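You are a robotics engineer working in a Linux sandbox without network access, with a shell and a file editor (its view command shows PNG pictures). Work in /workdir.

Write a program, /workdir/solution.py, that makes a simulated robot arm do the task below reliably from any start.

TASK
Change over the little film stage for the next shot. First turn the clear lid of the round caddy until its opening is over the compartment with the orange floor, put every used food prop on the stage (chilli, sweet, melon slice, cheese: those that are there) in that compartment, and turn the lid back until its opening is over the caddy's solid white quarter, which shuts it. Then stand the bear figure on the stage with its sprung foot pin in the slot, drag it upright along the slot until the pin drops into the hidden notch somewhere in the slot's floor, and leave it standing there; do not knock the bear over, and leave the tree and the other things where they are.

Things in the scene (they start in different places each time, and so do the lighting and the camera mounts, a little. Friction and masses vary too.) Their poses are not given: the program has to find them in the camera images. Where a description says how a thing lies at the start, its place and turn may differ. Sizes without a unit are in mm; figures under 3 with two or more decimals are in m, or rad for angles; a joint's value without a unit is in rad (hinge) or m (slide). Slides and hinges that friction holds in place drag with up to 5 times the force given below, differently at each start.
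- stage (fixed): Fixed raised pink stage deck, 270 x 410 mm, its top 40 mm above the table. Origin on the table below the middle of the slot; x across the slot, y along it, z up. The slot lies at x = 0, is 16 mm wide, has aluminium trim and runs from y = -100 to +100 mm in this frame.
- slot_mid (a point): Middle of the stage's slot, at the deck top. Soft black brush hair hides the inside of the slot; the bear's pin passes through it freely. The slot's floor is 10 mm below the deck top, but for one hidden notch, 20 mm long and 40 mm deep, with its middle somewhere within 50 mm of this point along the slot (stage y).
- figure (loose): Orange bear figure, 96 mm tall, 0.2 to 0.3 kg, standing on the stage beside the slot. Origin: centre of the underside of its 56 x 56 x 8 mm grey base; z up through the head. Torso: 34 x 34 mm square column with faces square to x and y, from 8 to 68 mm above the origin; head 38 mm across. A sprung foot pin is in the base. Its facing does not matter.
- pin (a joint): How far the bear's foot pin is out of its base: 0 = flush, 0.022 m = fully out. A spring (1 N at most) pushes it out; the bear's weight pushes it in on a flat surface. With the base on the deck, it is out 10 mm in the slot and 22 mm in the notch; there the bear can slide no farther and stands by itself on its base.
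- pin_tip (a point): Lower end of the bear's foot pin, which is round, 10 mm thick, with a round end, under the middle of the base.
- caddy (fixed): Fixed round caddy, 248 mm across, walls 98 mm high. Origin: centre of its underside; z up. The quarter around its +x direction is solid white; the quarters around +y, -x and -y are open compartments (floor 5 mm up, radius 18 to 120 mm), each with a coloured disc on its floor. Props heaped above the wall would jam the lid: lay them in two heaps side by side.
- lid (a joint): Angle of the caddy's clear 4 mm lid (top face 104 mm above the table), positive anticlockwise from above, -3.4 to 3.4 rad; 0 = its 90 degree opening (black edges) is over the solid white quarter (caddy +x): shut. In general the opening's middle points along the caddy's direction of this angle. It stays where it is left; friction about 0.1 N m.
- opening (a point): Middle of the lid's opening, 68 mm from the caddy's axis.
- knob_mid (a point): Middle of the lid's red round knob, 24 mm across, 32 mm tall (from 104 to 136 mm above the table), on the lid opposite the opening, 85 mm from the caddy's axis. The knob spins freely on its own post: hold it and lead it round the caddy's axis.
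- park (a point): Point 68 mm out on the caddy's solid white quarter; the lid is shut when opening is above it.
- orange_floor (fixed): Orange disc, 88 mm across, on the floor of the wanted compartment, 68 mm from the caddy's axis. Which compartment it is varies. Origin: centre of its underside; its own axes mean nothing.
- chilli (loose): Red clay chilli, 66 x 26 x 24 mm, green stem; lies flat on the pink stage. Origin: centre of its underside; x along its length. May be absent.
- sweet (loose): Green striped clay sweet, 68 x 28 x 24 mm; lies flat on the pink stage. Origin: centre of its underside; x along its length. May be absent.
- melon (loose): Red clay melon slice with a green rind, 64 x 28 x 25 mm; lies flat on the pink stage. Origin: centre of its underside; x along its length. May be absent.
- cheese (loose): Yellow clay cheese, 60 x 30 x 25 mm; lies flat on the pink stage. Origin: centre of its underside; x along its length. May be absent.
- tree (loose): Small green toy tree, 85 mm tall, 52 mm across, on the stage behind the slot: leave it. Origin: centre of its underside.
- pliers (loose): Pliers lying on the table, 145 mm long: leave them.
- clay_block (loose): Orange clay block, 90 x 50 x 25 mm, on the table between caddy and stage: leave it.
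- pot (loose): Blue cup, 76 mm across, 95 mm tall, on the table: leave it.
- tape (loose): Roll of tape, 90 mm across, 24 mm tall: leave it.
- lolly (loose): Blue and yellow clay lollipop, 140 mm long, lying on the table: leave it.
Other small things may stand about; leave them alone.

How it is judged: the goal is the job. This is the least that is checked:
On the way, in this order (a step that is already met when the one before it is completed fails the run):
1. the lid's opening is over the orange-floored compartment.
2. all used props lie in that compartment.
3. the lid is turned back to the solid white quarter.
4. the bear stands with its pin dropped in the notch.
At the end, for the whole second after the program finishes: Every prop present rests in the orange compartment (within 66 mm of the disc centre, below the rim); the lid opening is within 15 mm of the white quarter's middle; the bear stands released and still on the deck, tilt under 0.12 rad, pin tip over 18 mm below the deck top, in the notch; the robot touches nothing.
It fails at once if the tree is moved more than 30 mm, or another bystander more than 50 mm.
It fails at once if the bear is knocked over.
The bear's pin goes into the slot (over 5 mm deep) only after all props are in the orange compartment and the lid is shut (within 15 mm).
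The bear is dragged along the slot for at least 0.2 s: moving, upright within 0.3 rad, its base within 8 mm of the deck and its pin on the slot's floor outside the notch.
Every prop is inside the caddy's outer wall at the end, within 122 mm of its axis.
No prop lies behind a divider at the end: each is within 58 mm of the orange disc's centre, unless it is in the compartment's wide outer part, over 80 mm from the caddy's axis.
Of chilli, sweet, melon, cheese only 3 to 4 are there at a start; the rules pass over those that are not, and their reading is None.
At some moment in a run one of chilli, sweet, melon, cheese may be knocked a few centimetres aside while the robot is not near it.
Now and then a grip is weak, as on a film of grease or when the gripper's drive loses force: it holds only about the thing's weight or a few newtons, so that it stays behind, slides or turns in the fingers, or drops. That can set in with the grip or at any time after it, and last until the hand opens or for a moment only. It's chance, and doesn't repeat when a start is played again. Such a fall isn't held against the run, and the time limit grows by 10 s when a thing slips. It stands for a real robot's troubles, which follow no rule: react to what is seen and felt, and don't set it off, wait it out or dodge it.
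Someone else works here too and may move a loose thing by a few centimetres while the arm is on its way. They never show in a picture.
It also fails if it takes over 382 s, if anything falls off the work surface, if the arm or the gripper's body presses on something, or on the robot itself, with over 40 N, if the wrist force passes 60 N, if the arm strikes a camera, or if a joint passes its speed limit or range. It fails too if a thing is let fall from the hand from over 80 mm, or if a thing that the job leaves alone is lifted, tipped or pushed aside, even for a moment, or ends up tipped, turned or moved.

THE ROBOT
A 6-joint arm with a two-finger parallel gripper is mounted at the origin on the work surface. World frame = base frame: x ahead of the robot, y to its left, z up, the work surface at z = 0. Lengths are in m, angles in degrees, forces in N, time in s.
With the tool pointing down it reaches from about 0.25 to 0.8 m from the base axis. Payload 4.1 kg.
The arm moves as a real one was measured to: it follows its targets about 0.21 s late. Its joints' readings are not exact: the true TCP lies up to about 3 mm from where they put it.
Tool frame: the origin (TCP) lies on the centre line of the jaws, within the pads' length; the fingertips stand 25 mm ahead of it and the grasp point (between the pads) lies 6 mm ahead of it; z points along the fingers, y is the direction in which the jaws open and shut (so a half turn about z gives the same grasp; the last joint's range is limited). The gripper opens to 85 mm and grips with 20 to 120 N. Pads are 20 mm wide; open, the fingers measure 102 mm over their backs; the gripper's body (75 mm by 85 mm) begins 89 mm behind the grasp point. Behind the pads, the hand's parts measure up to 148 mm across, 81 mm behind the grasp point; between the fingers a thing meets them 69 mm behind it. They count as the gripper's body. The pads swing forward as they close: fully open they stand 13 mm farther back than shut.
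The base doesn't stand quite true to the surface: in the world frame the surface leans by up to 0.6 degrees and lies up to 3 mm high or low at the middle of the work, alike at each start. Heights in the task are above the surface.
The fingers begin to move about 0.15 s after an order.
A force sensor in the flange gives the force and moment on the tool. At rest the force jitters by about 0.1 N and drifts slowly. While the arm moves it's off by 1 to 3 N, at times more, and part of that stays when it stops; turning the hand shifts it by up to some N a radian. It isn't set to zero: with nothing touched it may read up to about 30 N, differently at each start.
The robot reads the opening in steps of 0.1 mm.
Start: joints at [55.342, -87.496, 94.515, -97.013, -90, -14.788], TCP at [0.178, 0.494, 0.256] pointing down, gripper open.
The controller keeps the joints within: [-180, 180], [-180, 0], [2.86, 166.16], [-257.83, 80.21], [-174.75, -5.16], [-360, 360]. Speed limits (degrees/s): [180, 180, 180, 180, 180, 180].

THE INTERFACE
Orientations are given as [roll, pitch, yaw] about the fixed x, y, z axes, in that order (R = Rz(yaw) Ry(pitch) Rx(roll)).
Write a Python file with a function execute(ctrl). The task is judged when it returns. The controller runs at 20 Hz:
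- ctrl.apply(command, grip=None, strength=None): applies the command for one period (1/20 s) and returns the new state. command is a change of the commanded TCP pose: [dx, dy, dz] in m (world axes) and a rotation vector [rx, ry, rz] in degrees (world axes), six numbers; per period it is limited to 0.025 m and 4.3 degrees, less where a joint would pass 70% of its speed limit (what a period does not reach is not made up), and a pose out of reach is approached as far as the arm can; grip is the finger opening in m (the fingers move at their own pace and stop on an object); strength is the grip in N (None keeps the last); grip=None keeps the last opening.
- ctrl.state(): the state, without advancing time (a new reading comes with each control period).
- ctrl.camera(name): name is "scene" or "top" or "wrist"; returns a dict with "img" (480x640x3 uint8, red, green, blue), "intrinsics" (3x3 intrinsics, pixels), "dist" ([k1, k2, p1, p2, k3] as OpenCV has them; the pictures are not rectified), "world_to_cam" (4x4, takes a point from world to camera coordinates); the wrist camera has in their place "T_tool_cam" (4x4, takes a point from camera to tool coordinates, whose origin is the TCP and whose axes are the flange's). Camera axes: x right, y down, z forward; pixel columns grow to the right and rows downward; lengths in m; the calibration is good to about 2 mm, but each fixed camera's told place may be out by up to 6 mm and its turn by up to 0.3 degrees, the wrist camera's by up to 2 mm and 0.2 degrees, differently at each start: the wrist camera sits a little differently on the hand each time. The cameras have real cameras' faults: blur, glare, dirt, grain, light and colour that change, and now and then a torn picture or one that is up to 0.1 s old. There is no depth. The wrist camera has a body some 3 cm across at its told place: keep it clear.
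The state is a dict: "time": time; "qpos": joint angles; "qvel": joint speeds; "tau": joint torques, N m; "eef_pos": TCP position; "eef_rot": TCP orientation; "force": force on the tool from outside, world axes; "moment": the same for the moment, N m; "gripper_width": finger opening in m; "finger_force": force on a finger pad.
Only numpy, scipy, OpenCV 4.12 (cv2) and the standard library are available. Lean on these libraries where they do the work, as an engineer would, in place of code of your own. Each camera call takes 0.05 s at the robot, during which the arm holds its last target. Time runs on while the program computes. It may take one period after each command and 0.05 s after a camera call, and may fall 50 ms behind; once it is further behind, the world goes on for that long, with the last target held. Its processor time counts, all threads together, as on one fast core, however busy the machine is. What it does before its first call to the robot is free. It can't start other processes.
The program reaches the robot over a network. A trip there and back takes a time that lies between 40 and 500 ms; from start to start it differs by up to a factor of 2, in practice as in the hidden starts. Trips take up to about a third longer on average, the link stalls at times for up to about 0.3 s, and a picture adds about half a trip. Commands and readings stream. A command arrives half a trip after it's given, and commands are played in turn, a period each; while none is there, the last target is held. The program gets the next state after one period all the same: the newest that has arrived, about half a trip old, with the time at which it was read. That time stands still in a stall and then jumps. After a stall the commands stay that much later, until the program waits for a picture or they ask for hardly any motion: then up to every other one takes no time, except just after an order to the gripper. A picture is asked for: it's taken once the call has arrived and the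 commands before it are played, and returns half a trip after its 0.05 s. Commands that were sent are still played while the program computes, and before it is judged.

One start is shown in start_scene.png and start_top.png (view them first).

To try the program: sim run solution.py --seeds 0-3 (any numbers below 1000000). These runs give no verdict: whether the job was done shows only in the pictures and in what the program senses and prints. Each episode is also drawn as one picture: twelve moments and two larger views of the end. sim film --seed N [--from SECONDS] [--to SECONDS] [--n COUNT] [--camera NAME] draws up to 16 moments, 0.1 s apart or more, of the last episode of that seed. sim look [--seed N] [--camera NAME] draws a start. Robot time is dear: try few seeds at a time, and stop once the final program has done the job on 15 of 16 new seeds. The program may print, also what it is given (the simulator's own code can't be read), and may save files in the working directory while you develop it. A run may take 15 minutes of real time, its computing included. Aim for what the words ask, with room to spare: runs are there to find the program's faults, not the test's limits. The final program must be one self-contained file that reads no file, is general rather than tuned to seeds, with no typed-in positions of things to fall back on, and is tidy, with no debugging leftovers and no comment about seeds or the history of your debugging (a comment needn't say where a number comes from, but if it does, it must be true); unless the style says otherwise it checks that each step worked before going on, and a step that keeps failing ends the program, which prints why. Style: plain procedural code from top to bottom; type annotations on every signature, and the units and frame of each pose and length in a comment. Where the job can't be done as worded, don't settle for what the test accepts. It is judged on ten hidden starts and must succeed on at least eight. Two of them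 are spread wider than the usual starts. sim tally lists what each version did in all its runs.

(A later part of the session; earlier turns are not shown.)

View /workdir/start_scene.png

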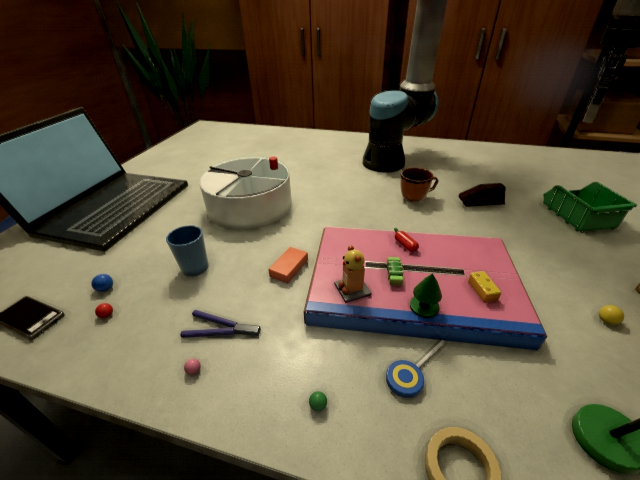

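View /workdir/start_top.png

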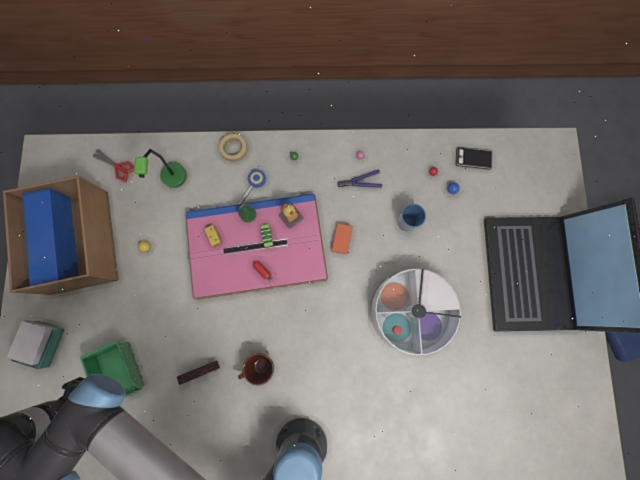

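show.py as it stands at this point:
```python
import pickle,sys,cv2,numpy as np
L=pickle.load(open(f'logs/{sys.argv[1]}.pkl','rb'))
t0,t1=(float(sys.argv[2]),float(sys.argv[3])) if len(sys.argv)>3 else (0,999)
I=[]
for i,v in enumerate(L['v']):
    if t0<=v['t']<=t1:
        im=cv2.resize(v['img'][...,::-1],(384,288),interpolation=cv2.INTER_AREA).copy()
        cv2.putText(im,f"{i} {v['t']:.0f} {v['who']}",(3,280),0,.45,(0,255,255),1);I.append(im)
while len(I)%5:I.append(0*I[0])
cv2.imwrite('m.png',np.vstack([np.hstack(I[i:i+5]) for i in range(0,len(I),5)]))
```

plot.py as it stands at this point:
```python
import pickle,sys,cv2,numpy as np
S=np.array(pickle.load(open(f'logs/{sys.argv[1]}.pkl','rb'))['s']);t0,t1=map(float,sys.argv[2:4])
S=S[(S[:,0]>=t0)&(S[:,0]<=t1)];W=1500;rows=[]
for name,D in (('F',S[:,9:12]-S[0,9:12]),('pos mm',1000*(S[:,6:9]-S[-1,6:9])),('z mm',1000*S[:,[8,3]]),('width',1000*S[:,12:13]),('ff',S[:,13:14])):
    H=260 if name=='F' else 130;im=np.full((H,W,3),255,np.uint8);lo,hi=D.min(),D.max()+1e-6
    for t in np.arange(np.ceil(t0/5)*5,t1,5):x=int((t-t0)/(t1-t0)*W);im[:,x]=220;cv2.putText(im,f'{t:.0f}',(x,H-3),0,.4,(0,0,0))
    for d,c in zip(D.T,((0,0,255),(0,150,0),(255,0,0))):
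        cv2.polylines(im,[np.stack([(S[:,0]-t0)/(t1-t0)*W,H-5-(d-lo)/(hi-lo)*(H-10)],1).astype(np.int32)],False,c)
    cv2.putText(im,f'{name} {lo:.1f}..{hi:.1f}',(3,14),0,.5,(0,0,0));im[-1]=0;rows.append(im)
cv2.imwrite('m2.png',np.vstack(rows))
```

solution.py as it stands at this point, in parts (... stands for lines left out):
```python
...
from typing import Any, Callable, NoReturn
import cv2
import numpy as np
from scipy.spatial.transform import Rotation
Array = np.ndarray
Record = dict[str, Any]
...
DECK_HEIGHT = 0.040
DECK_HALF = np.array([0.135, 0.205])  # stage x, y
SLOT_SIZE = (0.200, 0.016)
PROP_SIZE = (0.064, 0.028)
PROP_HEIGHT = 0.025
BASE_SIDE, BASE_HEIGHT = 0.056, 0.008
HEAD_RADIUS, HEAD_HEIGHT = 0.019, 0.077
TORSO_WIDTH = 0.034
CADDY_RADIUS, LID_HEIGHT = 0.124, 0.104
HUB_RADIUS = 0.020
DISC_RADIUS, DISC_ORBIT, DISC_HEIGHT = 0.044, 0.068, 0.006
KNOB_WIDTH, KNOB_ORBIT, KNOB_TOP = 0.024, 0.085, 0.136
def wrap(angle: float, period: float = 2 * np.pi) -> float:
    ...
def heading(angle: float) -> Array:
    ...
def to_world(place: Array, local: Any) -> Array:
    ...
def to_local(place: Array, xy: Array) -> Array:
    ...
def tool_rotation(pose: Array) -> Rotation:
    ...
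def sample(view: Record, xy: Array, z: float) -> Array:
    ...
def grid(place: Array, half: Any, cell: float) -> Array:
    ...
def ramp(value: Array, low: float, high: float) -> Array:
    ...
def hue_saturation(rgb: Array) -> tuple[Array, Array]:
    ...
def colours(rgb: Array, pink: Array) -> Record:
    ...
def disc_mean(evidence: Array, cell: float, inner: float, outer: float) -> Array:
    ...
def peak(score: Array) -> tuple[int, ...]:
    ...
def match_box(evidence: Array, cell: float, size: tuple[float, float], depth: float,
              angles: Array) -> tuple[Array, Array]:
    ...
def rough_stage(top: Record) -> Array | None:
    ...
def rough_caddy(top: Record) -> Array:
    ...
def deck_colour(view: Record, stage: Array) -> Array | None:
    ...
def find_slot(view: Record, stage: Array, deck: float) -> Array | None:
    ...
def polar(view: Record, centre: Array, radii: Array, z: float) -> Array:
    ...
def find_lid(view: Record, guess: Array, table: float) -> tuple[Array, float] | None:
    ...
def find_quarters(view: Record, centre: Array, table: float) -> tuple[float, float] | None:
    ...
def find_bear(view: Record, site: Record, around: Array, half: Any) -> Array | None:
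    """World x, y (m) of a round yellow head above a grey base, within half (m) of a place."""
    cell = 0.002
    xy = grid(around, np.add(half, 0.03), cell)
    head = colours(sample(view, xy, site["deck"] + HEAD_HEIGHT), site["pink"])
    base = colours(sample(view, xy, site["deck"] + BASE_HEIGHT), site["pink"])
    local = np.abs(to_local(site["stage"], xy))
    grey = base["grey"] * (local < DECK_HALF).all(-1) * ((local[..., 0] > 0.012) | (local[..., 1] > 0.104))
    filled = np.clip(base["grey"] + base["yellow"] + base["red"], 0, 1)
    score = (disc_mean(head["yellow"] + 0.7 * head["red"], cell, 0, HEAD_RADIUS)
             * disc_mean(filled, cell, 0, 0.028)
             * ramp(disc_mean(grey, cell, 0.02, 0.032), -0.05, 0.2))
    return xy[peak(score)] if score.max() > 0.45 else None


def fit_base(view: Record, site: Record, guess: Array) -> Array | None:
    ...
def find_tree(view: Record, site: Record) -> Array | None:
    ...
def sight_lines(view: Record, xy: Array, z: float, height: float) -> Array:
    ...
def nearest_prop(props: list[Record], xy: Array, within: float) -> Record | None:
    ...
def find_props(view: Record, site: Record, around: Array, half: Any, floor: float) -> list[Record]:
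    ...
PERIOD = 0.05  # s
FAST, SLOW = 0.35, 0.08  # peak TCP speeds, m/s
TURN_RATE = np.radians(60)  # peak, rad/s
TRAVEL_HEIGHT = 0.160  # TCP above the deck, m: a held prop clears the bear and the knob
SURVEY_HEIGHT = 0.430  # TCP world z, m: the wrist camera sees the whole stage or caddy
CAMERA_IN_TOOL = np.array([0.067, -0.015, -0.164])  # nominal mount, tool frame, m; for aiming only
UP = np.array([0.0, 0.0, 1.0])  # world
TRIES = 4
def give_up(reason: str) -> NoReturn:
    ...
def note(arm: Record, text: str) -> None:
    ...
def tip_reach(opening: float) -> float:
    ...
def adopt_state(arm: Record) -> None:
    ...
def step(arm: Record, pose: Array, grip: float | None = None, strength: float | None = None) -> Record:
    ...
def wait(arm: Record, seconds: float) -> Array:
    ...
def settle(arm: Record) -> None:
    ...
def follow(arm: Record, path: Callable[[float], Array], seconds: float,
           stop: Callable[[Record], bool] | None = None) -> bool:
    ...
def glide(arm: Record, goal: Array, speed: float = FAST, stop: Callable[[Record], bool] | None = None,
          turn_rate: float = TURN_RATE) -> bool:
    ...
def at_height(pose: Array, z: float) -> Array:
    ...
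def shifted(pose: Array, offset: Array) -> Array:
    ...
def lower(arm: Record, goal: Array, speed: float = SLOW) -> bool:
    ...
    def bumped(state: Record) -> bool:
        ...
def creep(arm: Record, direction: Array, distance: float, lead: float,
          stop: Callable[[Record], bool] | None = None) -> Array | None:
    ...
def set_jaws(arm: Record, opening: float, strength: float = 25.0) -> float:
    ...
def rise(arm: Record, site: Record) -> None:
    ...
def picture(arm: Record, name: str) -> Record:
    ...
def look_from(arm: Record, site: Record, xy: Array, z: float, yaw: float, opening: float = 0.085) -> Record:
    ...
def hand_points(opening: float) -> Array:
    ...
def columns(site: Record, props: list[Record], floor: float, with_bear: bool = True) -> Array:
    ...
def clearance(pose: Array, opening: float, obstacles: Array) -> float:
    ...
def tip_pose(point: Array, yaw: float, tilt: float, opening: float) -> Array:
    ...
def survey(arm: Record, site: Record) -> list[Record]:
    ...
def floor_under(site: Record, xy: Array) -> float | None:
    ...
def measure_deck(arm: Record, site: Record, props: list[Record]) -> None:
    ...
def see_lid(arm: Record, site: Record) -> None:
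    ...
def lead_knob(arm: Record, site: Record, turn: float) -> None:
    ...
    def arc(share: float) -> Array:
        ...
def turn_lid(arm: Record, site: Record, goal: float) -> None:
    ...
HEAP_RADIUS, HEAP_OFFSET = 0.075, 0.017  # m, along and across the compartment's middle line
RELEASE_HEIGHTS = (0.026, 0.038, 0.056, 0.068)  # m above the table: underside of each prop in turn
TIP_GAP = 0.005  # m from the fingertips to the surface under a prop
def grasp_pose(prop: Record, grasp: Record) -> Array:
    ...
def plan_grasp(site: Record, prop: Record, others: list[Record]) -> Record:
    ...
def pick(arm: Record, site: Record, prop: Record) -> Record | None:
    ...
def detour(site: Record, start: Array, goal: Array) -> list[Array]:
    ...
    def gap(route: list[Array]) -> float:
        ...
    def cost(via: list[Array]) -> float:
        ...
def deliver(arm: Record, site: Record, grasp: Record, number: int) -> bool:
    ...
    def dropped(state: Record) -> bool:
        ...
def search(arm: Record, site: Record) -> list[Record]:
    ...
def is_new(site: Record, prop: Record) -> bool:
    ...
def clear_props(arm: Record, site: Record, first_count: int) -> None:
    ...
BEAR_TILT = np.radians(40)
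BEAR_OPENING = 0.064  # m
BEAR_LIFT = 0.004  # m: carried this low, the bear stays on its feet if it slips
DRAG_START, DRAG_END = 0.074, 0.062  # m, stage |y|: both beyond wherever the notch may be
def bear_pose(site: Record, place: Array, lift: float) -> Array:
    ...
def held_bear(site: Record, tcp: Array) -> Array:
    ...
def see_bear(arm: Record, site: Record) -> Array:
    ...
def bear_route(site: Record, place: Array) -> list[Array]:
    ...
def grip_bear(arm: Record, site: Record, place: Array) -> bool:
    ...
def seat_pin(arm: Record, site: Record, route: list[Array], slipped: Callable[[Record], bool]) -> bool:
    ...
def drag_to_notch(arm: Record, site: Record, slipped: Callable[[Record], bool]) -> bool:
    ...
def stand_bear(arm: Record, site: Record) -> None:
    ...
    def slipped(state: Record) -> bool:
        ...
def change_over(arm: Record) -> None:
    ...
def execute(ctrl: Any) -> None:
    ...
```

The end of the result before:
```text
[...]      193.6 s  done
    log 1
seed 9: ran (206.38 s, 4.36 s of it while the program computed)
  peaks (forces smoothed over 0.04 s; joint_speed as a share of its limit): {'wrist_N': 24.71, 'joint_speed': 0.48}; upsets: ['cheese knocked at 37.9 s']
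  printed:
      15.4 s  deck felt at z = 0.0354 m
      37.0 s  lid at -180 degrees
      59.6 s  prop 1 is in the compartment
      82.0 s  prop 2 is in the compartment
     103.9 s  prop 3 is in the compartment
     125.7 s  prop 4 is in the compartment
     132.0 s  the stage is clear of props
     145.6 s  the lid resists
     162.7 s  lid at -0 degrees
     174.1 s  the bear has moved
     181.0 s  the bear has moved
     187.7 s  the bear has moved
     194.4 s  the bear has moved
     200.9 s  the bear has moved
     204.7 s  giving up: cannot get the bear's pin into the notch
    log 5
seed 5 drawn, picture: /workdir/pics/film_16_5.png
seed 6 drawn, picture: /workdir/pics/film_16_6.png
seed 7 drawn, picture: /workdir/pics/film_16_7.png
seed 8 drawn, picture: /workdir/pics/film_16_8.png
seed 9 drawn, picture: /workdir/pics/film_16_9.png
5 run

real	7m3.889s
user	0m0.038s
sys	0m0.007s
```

```bash
cd /workdir; python3 show.py 5 130 182; cp m.png a.png; python3 show.py 1 70 112;cp m.png b.png; python3 -c "
import cv2,numpy as np;cv2.imwrite('m.png',np.vstack([cv2.imread('a.png'),cv2.imread('b.png')]))"; python3 plot.py 4 135 180; cp m2.png a.png; python3 plot.py 5 138 161; cp m2.png b.png; python3 -c "
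import cv2,numpy as np;cv2.imwrite('m2.png',np.vstack([cv2.imread('a.png'),cv2.imread('b.png')]))"
```

View /workdir/m.png

View /workdir/m2.png

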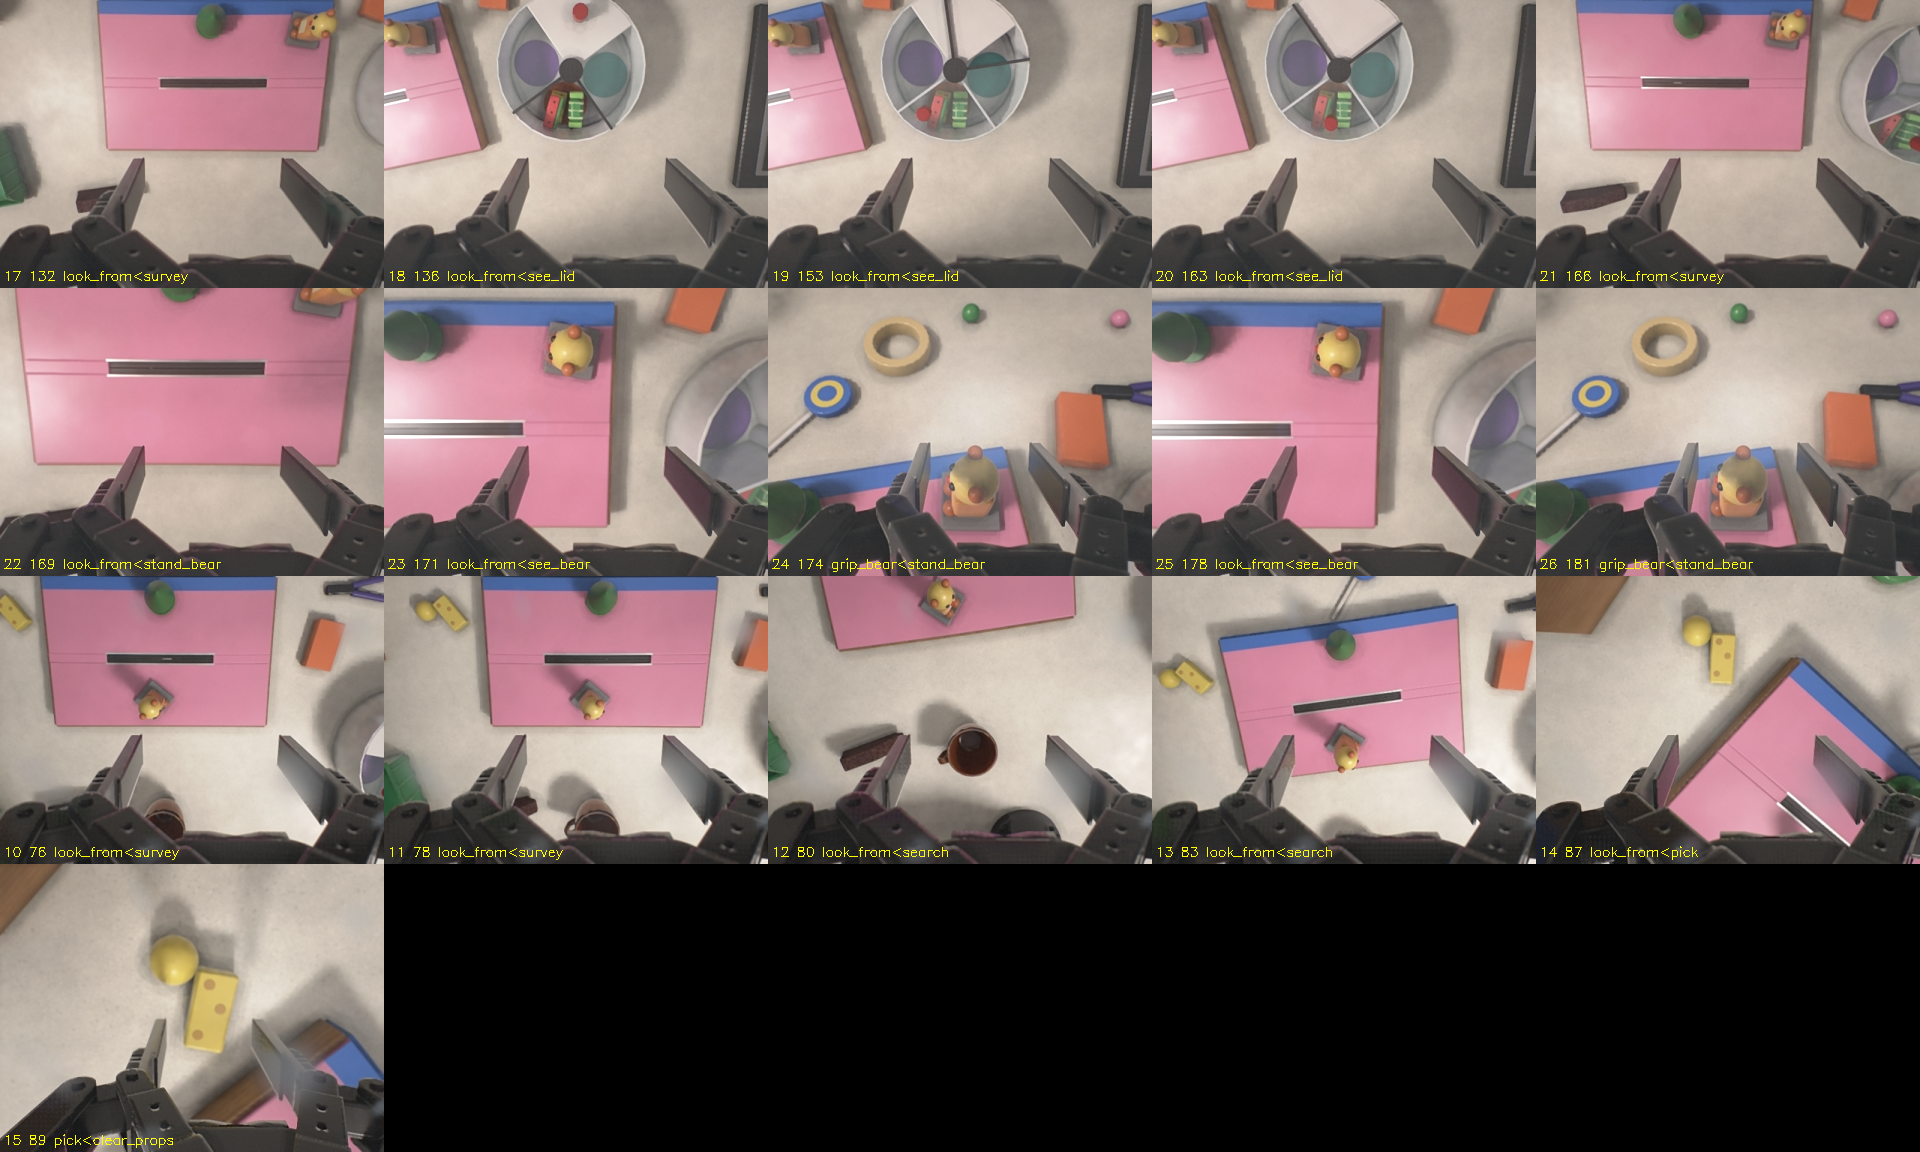

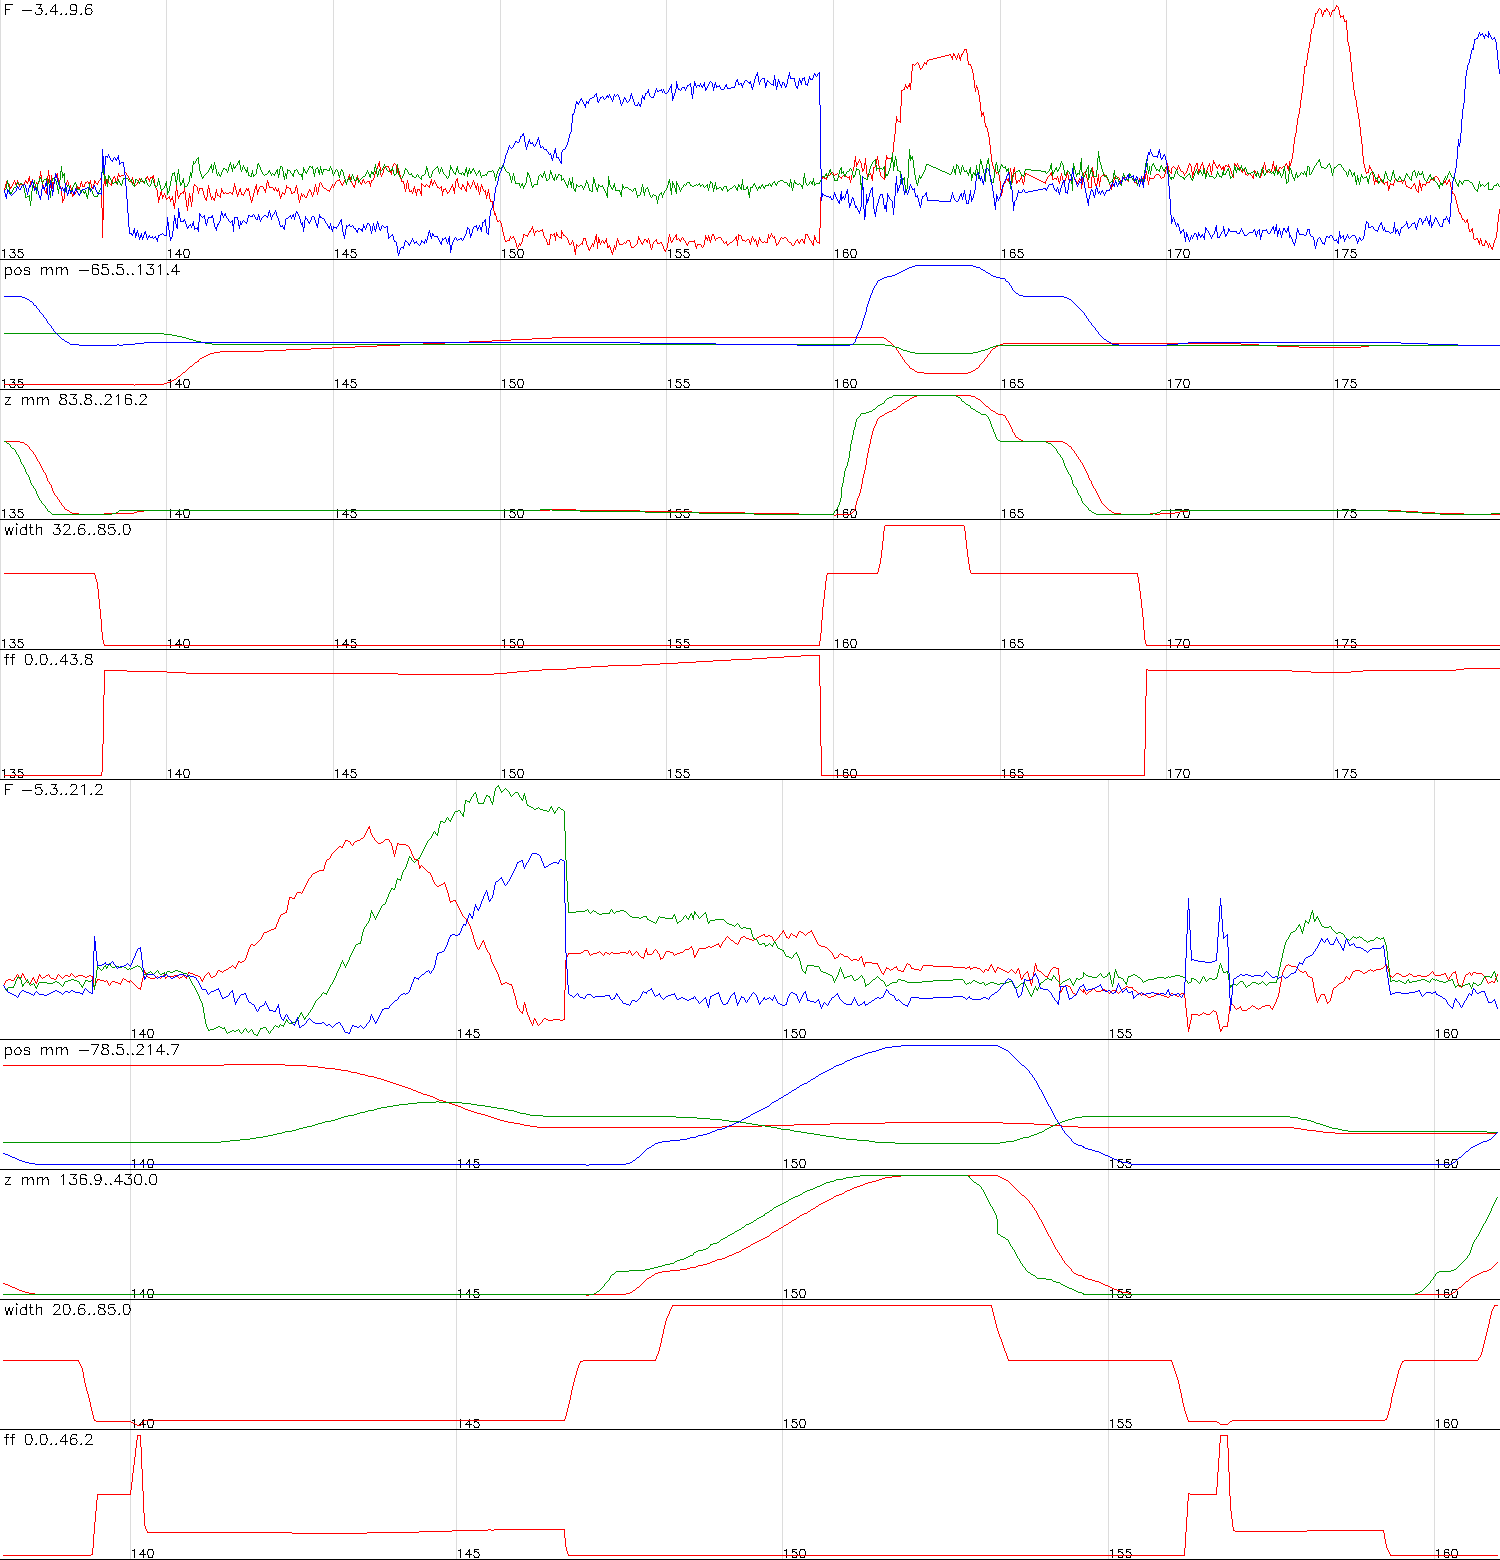

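```bash
cd /workdir; sim film --seed 5 --from 145 --to 160 --n 8 --camera wrist; sim film --seed 8 --from 88 --to 102 --n 8 --camera wrist; python3 - <<'E'
import pickle,numpy as np
np.set_printoptions(precision=2,suppress=True,linewidth=200)
S=np.array(pickle.load(open('logs/4.pkl','rb'))['s'])
for t in np.arange(146,153,.35):
    r=S[np.argmin(abs(S[:,0]-t))];r0=S[np.argmin(abs(S[:,0]-145))];print(round(r[0],2),(r[6:9]-r0[6:9])*1000,r[9:12]-r0[9:12],r[14:17]-r0[14:17],r[13])
for k in range(6):
    S=np.array(pickle.load(open(f'logs/{k}.pkl','rb'))['s'])
    from scipy.ndimage import median_filter
    d=np.linalg.norm(S[:,9:12]-median_filter(S[:,9:12],(161,1)),axis=1);ev=[]
    while d.max()>8: i=d.argmax();ev.append((round(S[i,0],1),round(d[i])));d[max(i-40,0):i+40]=0
    i=np.argmin(abs(S[:,0]-13));print(k,S[i,6:9]*1000,sorted(np.array(ev).tolist()))
E
```

```text
picture: /workdir/pics/part_0_5.png
picture: /workdir/pics/part_1_8.png
146.02 [ 2.48 -0.06 -0.03] [0.15 0.06 0.44] [ 0.01 -0.06 -0.  ] 37.14073598384857
146.32 [ 3.27 -0.06 -0.04] [ 0.87 -0.24  0.56] [ 0.03 -0.1   0.  ] 37.123973965644836
146.67 [ 4.12 -0.09  0.01] [ 0.9   0.01 -0.31] [ 0.01 -0.16  0.  ] 37.062116861343384
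147.04 [ 5.01 -0.11 -0.03] [ 0.15 -0.35 -0.82] [-0.02 -0.03  0.  ] 36.630104184150696
147.38 [ 5.87 -0.12 -0.09] [-0.48 -0.25 -0.33] [-0.02  0.1   0.02] 36.66507124900818
147.72 [ 6.62 -0.12 -0.1 ] [-0.12 -0.13 -0.62] [0.   0.09 0.01] 36.66517496109009
148.13 [ 7.67 -0.14 -0.08] [-0.15  0.27 -0.24] [0.01 0.09 0.01] 36.66538953781128
148.43 [ 8.37 -0.16 -0.09] [-0.47 -0.35 -0.57] [0.01 0.1  0.01] 36.66504442691803
148.77 [ 9.16 -0.18 -0.12] [-0.12 -0.04 -0.39] [0.02 0.09 0.02] 36.664795875549316
149.17 [10.1  -0.2  -0.08] [-0.01  0.09  0.04] [0.02 0.08 0.02] 36.66511058807373
149.48 [10.84 -0.2  -0.1 ] [-0.15 -0.21  0.48] [0.03 0.09 0.01] 36.66506230831146
149.83 [11.77 -0.17  0.07] [-1.55 -0.1   1.74] [-0.02 -0.01 -0.01] 36.840301752090454
150.18 [12.62 -0.17  0.3 ] [-2.94  0.06  3.91] [-0.06 -0.14 -0.04] 37.18560039997101
150.52 [13.66 -0.15  0.47] [-3.33 -0.58  4.61] [-0.1  -0.25 -0.07] 37.63377249240875
150.88 [14.55 -0.14  0.55] [-2.42 -0.19  4.79] [-0.08 -0.25 -0.06] 37.96959400177002
151.28 [15.64 -0.16  0.76] [-2.33 -0.3   4.4 ] [-0.07 -0.23 -0.04] 38.30294609069824
151.58 [16.46 -0.18  0.93] [-2.65 -0.26  3.71] [-0.07 -0.21 -0.03] 38.52523326873779
151.97 [16.95 -0.21  1.01] [-2.7  -0.55  4.3 ] [-0.12 -0.23 -0.06] 38.63909125328064
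152.29 [17.11 -0.18  0.83] [-3.12 -0.68  6.76] [-0.18 -0.53 -0.11] 39.051278829574585
152.66 [17.14 -0.18  0.53] [-3.33 -0.71  6.62] [-0.18 -0.59 -0.12] 39.339319467544556
0 [639.66 351.89  61.8 ] [[1.3, 10.0], [15.6, 15.0], [25.4, 12.0], [46.9, 14.0], [64.3, 9.0], [140.8, 10.0], [145.6, 8.0], [163.0, 8.0], [173.9, 9.0], [178.1, 13.0], [207.3, 12.0], [212.4, 10.0], [216.5, 13.0]]
1 [627.64  69.06  59.63] [[13.8, 20.0], [21.8, 12.0], [97.8, 17.0], [125.2, 11.0], [127.4, 10.0], [129.6, 8.0], [156.5, 8.0], [161.5, 10.0], [181.4, 12.0], [186.2, 10.0], [189.5, 9.0]]
2 [474.13 349.53  60.59] [[14.4, 22.0], [25.7, 13.0], [95.4, 25.0], [117.7, 9.0], [124.4, 21.0], [134.4, 8.0], [165.6, 9.0], [168.5, 16.0], [192.5, 13.0], [197.5, 11.0], [201.3, 13.0]]
3 [629.59 111.09  62.47] [[15.4, 19.0], [26.8, 9.0], [30.3, 9.0], [92.8, 13.0], [177.1, 8.0], [182.0, 10.0], [202.2, 12.0], [207.4, 10.0], [210.9, 10.0]]
4 [458.53  64.82  62.46] [[14.4, 31.0], [22.7, 11.0], [66.8, 20.0], [117.3, 11.0], [175.1, 9.0], [179.6, 11.0], [205.8, 12.0], [211.2, 10.0], [214.6, 10.0]]
5 [536.92  86.6   62.99] [[15.3, 25.0], [26.1, 11.0], [30.6, 9.0], [32.6, 13.0], [72.5, 11.0], [94.3, 21.0], [143.7, 14.0], [146.2, 21.0], [156.2, 11.0], [158.2, 8.0]]
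```

View /workdir/pics/part_0_5.png

View /workdir/pics/part_1_8.png

```bash
cd /workdir; python3 - <<'E'
import pickle,numpy as np
np.set_printoptions(precision=1,suppress=True,linewidth=200)
for k,t in ((2,95.4),(4,66.8),(5,94.3),(0,46.9)):
  S=np.array(pickle.load(open(f'logs/{k}.pkl','rb'))['s']);i=np.argmin(abs(S[:,0]-t));print(k)
  for r in S[i-12:i+24:3]: print(round(r[0],2),r[6:9]*1000,r[9:12]-S[i-12,9:12],round(r[12]*1000,1),round(r[13]))
E
```

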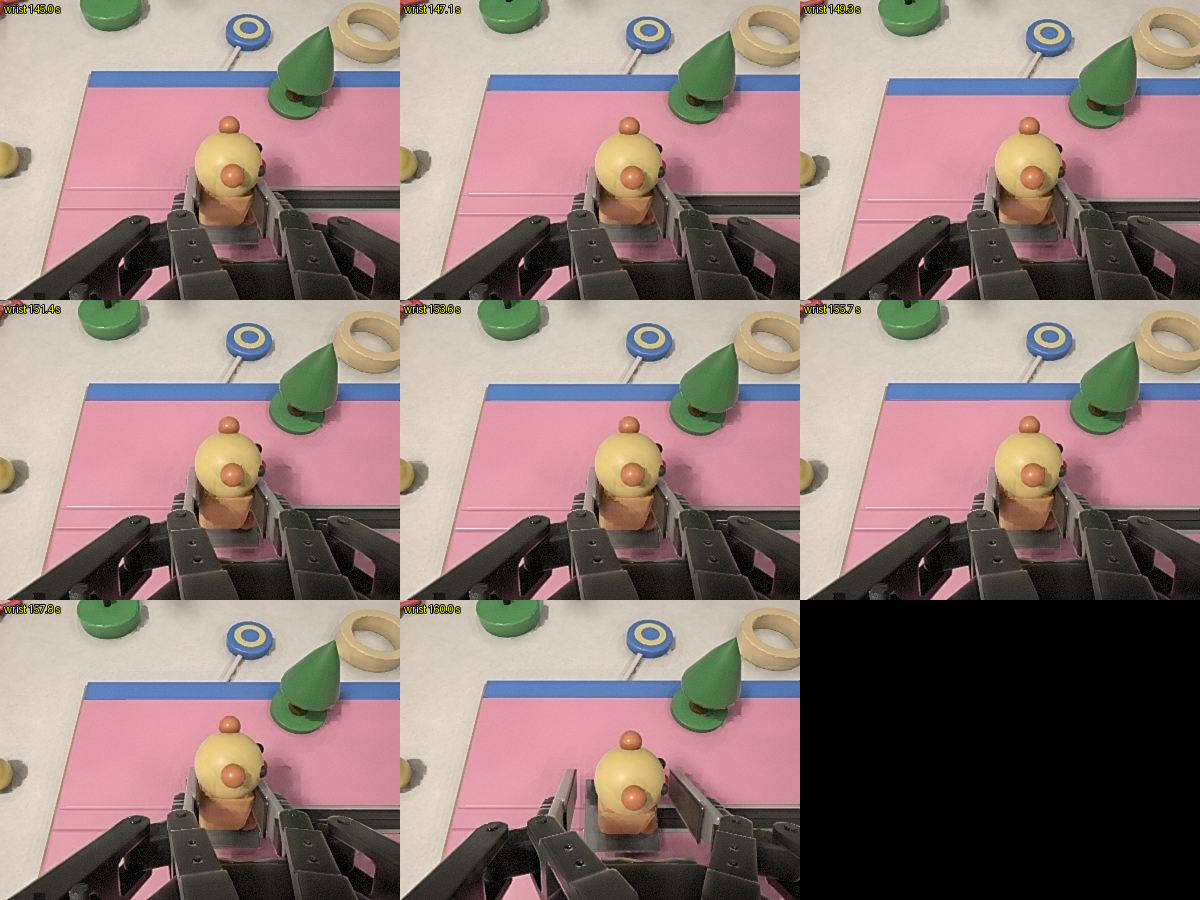

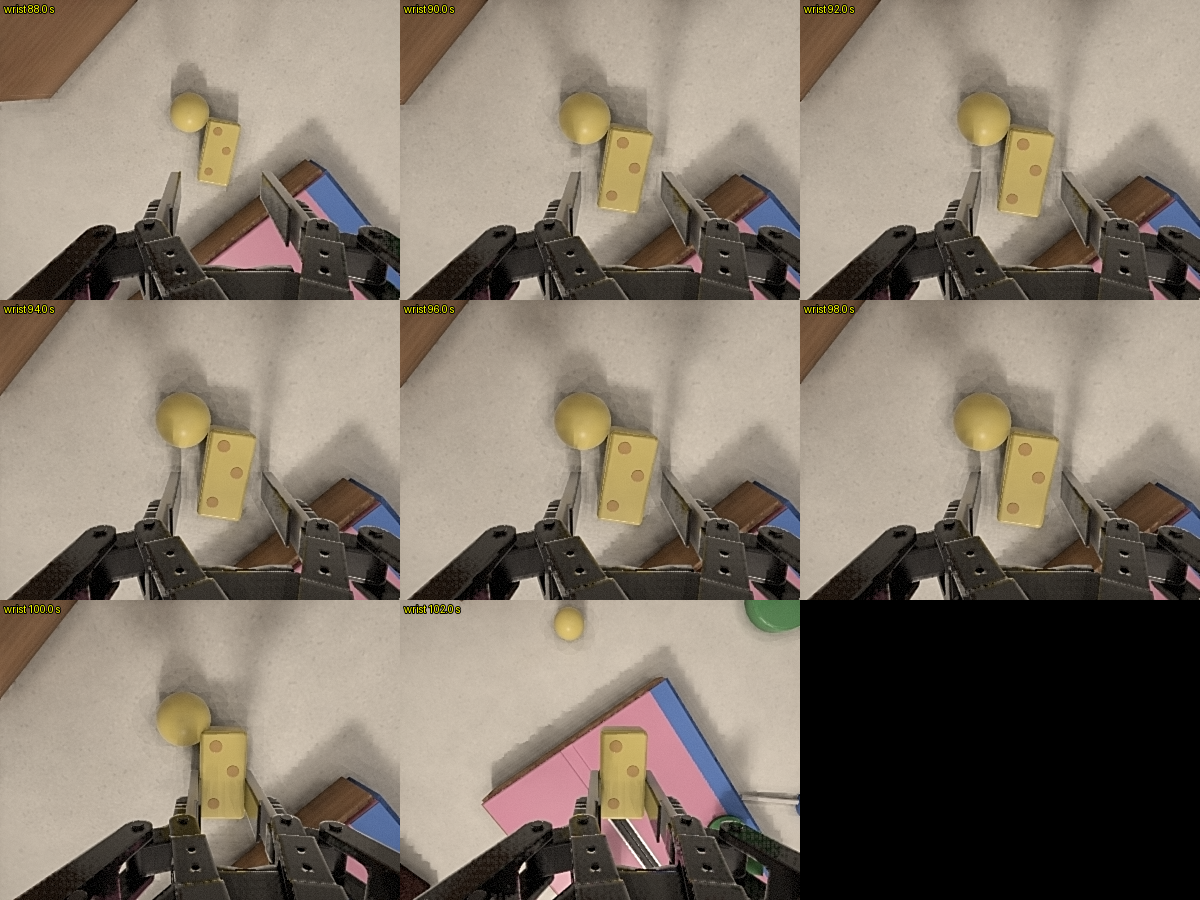

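```text
2
94.77 [409.9 131.7  64.7] [0. 0. 0.] 56.0 0
94.93 [409.9 131.7  64.3] [-0.  -0.2 -0.2] 56.0 0
95.07 [409.9 131.7  64.2] [-0.  -0.  -0.3] 56.0 0
95.2 [409.9 131.7  64.2] [ 0.   0.1 -0.1] 55.5 0
95.38 [409.9 131.7  64.2] [-6.9  1.9 24. ] 29.0 18
95.54 [410.1 131.8  64.5] [-1.2  0.8  4.8] 28.6 25
95.69 [410.  131.8  64.4] [-1.   0.3  4.7] 28.6 25
95.84 [410.  131.7  64.4] [-0.7  0.5  4.7] 28.6 25
95.99 [409.9 131.7  64.7] [-0.   0.3 -0.9] 28.6 25
96.13 [409.7 131.7  72.1] [-0.1  0.8 -2.1] 28.6 25
96.29 [410.3 131.7  96.9] [-0.5 -0.4 -2.1] 28.6 25
96.43 [411.  131.7 129.7] [ 0.3  0.3 -1.1] 28.6 25
4
66.18 [571.9  95.2  65.7] [0. 0. 0.] 56.0 0
66.32 [571.9  95.2  65.7] [ 0.5  0.5 -0.1] 56.0 0
66.48 [571.9  95.2  65.7] [ 0.3  0.3 -0.1] 56.0 0
66.66 [571.9  95.2  65.7] [ 0.2  0.2 -0.3] 40.1 0
66.8 [572.   95.2  65.9] [0.3 0.5 1.9] 26.4 26
66.91 [572.1  95.2  65.9] [-0.   0.5  1.7] 26.4 26
67.1 [572.1  95.2  65.9] [-0.   0.6  1.7] 26.4 26
67.26 [572.1  95.2  65.9] [0.1 0.7 1.9] 26.4 26
67.4 [571.8  95.2  66.2] [ 0.3  0.1 -1.5] 26.4 26
67.54 [571.7  95.2  74.3] [ 0.8  0.1 -2. ] 26.4 26
67.66 [572.   95.1  91.7] [ 1.   1.1 -1.6] 26.4 26
67.86 [572.8  95.1 137.3] [ 0.6  0.8 -1.3] 26.4 26
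5
93.68 [544.9 286.7  64.9] [0. 0. 0.] 56.0 0
93.82 [544.9 286.7  64.9] [-0.   0.2  0.2] 56.0 0
93.97 [544.9 286.7  64.9] [-0.3 -0.1  0.4] 56.0 0
94.14 [544.9 286.7  64.9] [-0.   0.2 -0.2] 48.8 0
94.29 [544.9 286.7  64.9] [-5.8 -0.9 19.2] 26.5 23
94.41 [545.  286.7  65.1] [-0.3  0.   2.5] 26.4 26
94.58 [545.  286.7  65.1] [-0.3  0.2  2.2] 26.4 26
94.7 [545.  286.8  65.1] [-0.4  0.2  2.2] 26.4 26
94.88 [545.  286.7  65.2] [0.2 0.  0. ] 26.4 26
95.02 [544.7 286.6  69.1] [ 0.1  0.3 -2.2] 26.4 26
95.18 [544.9 286.7  87.8] [-0.4  1.3 -2.4] 26.4 26
95.33 [545.5 286.9 122.4] [ 0.   0.5 -1.6] 26.4 26
0
46.28 [495.5 369.8  63.1] [0. 0. 0.] 56.0 0
46.42 [495.5 369.8  63. ] [-0.2  0.2 -0.4] 56.0 0
46.58 [495.5 369.8  63. ] [ 0.2 -0.2 -0.1] 56.0 0
46.73 [495.5 369.8  63. ] [ 0.1 -0.3 -0.3] 56.0 0
46.88 [495.5 369.7  63. ] [-0.2  0.  -0.4] 35.1 0
47.03 [495.6 369.8  63.2] [-0.2  0.3  2.1] 25.4 27
47.18 [495.6 369.8  63.2] [-0.4  0.4  2. ] 25.4 27
47.33 [495.6 369.8  63.2] [-0.3 -0.2  2.1] 25.4 27
47.47 [495.6 369.8  63.2] [-0.4  0.1  1.9] 25.4 27
47.62 [495.3 369.7  64.3] [-0.2  0.1 -2.7] 25.4 27
47.78 [495.3 369.7  76.7] [-0.1  0.  -2.9] 25.4 27
47.92 [495.8 369.9 104.7] [ 1.3  0.6 -3.2] 25.4 27
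```

```bash
cd /workdir; python3 - <<'E'
import pickle,numpy as np
from solution import *
def wr(pose):
    d=tool_rotation(pose).apply([0,0,1]);p=pose[:3]-0.283*d
    q1=np.arctan2(p[1],p[0])-np.arcsin(0.133/np.hypot(*p[:2]))
    ax=np.array([*heading(q1+np.pi/2),0]);n=np.cross(d,ax);n/=np.linalg.norm(n)
    w=p-0.133*ax-0.1*n-[0,0,0.1625]
    return np.degrees(q1),np.linalg.norm(w)
for k in range(5):
    L=pickle.load(open(f'logs/{k}.pkl','rb'));S=np.array(L['s'])
    for i in (len(S)-400,300,np.argmax(S[:,19])):
        r=S[i];q=r[17:23];print(k,np.round(wr(np.r_[r[6:9],r[4:6]]),3),q.round(0),round(np.sqrt(.425**2+.3922**2+2*.425*.3922*np.cos(np.radians(q[2]))),3))
import solution
src=open('solution.py').read().replace("return xy[peak(score)] if score.max() > 0.45 else None","return xy[peak(score)],score.max()");G={};exec(src,G)
for k in range(6):
    L=pickle.load(open(f'logs/{k}.pkl','rb'));o=[]
    for v in L['v']:
        if 'bear' in v['site'] and ('bear' in v['who'] or 'survey' in v['who']):
            v['img']=v['img'].astype(np.float32);st=v['site']
            p,s=G['find_bear'](v,st,np.array([*st['bear'],0]),(.03,.03));o.append((v['who'][:4]+v['who'][-3:],round(float(s),2),round(1000*np.linalg.norm(p-st['bear']))))
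    print(k,o)
E
```

```text
0 [16.943  0.334] [  17.  -74.  132. -186. -104.   18.] 0.333
0 [18.319  0.658] [  18.  -55.   73. -108.  -90.   24.] 0.659
0 [3.934 0.279] [   4.  -80.  141. -190.  -96.    7.] 0.278
1 [5.065 0.316] [   5.  -76.  135. -189.  -88.   -2.] 0.316
1 [-22.061   0.59 ] [-22. -84.  88. -94. -90. -27.] 0.59
1 [-0.806  0.306] [  -1.  -77.  136. -189.  -84.   -7.] 0.306
2 [20.723  0.245] [  21.  -85.  145. -188. -105.   19.] 0.245
2 [21.388  0.564] [  21.  -79.   93. -104.  -90.   25.] 0.564
2 [8.663 0.197] [   8.  -90.  153. -192.  -98.    9.] 0.196
3 [11.594  0.323] [  11.  -75.  134. -189.  -90.    0.] 0.323
3 [-1.998  0.587] [  -2.  -68.   88. -110.  -90.  -13.] 0.587
3 [7.5   0.314] [   7.  -76.  135. -189.  -87.   -3.] 0.314
4 [12.234  0.328] [  12.  -75.  133. -187.  -98.   10.] 0.327
4 [-12.984   0.482] [ -13.  -96.  108. -102.  -90.  -12.] 0.482
4 [21.523  0.307] [  21.  -77.  136. -189.  -95.    6.] 0.306
0 [('lookvey', 0.72, 2), ('lookvey', 0.82, 2), ('lookvey', 0.55, 0), ('lookvey', 0.8, 0), ('lookvey', 0.84, 0), ('lookvey', 0.79, 0), ('lookvey', 0.71, 0), ('lookear', 0.88, 4), ('lookear', 0.82, 2), ('gripear', 0.84, 2), ('lookear', 0.74, 0)]
1 [('lookvey', 0.95, 2), ('lookvey', 0.94, 3), ('lookvey', 0.95, 6), ('lookvey', 0.94, 2), ('lookvey', 0.93, 3), ('lookvey', 0.94, 2), ('lookvey', 0.95, 3), ('lookear', 0.94, 2), ('lookear', 0.92, 0), ('gripear', 0.94, 0), ('lookear', 0.94, 0)]
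2 [('lookvey', 0.93, 0), ('lookvey', 0.94, 2), ('lookvey', 0.93, 0), ('lookvey', 0.94, 0), ('lookvey', 0.93, 0), ('lookvey', 0.93, 0), ('lookear', 0.39, 17), ('lookear', 0.89, 0), ('gripear', 0.91, 0), ('lookear', 0.92, 0)]
3 [('lookvey', 0.9, 2), ('lookvey', 0.87, 2), ('lookvey', 0.89, 0), ('lookvey', 0.88, 3), ('lookvey', 0.89, 2), ('lookvey', 0.88, 2), ('lookvey', 0.9, 2), ('lookear', 0.89, 0), ('lookear', 0.83, 3), ('gripear', 0.87, 2), ('lookear', 0.86, 2)]
4 [('lookvey', 0.94, 2), ('lookvey', 0.94, 4), ('lookvey', 0.95, 3), ('lookvey', 0.94, 3), ('lookvey', 0.94, 2), ('lookvey', 0.94, 2), ('lookear', 0.94, 0), ('lookear', 0.91, 2), ('gripear', 0.93, 2), ('lookear', 0.92, 8), ('gripear', 0.95, 0), ('lookear', 0.93, 0)]
5 [('lookvey', 0.87, 3), ('lookvey', 0.93, 0), ('lookvey', 0.93, 0), ('lookvey', 0.92, 0), ('lookvey', 0.94, 0), ('lookvey', 0.92, 0), ('lookvey', 0.88, 0), ('lookear', 0.18, 10), ('lookear', 0.9, 0), ('gripear', 0.58, 11), ('lookear', 0.89, 0), ('gripear', 0.58, 11), ('lookear', 0.89, 0), ('gripear', 0.58, 11), ('lookear', 0.89, 0), ('gripear', 0.58, 11), ('lookear', 0.89, 0), ('gripear', 0.58, 11), ('lookear', 0.89, 0)]
```

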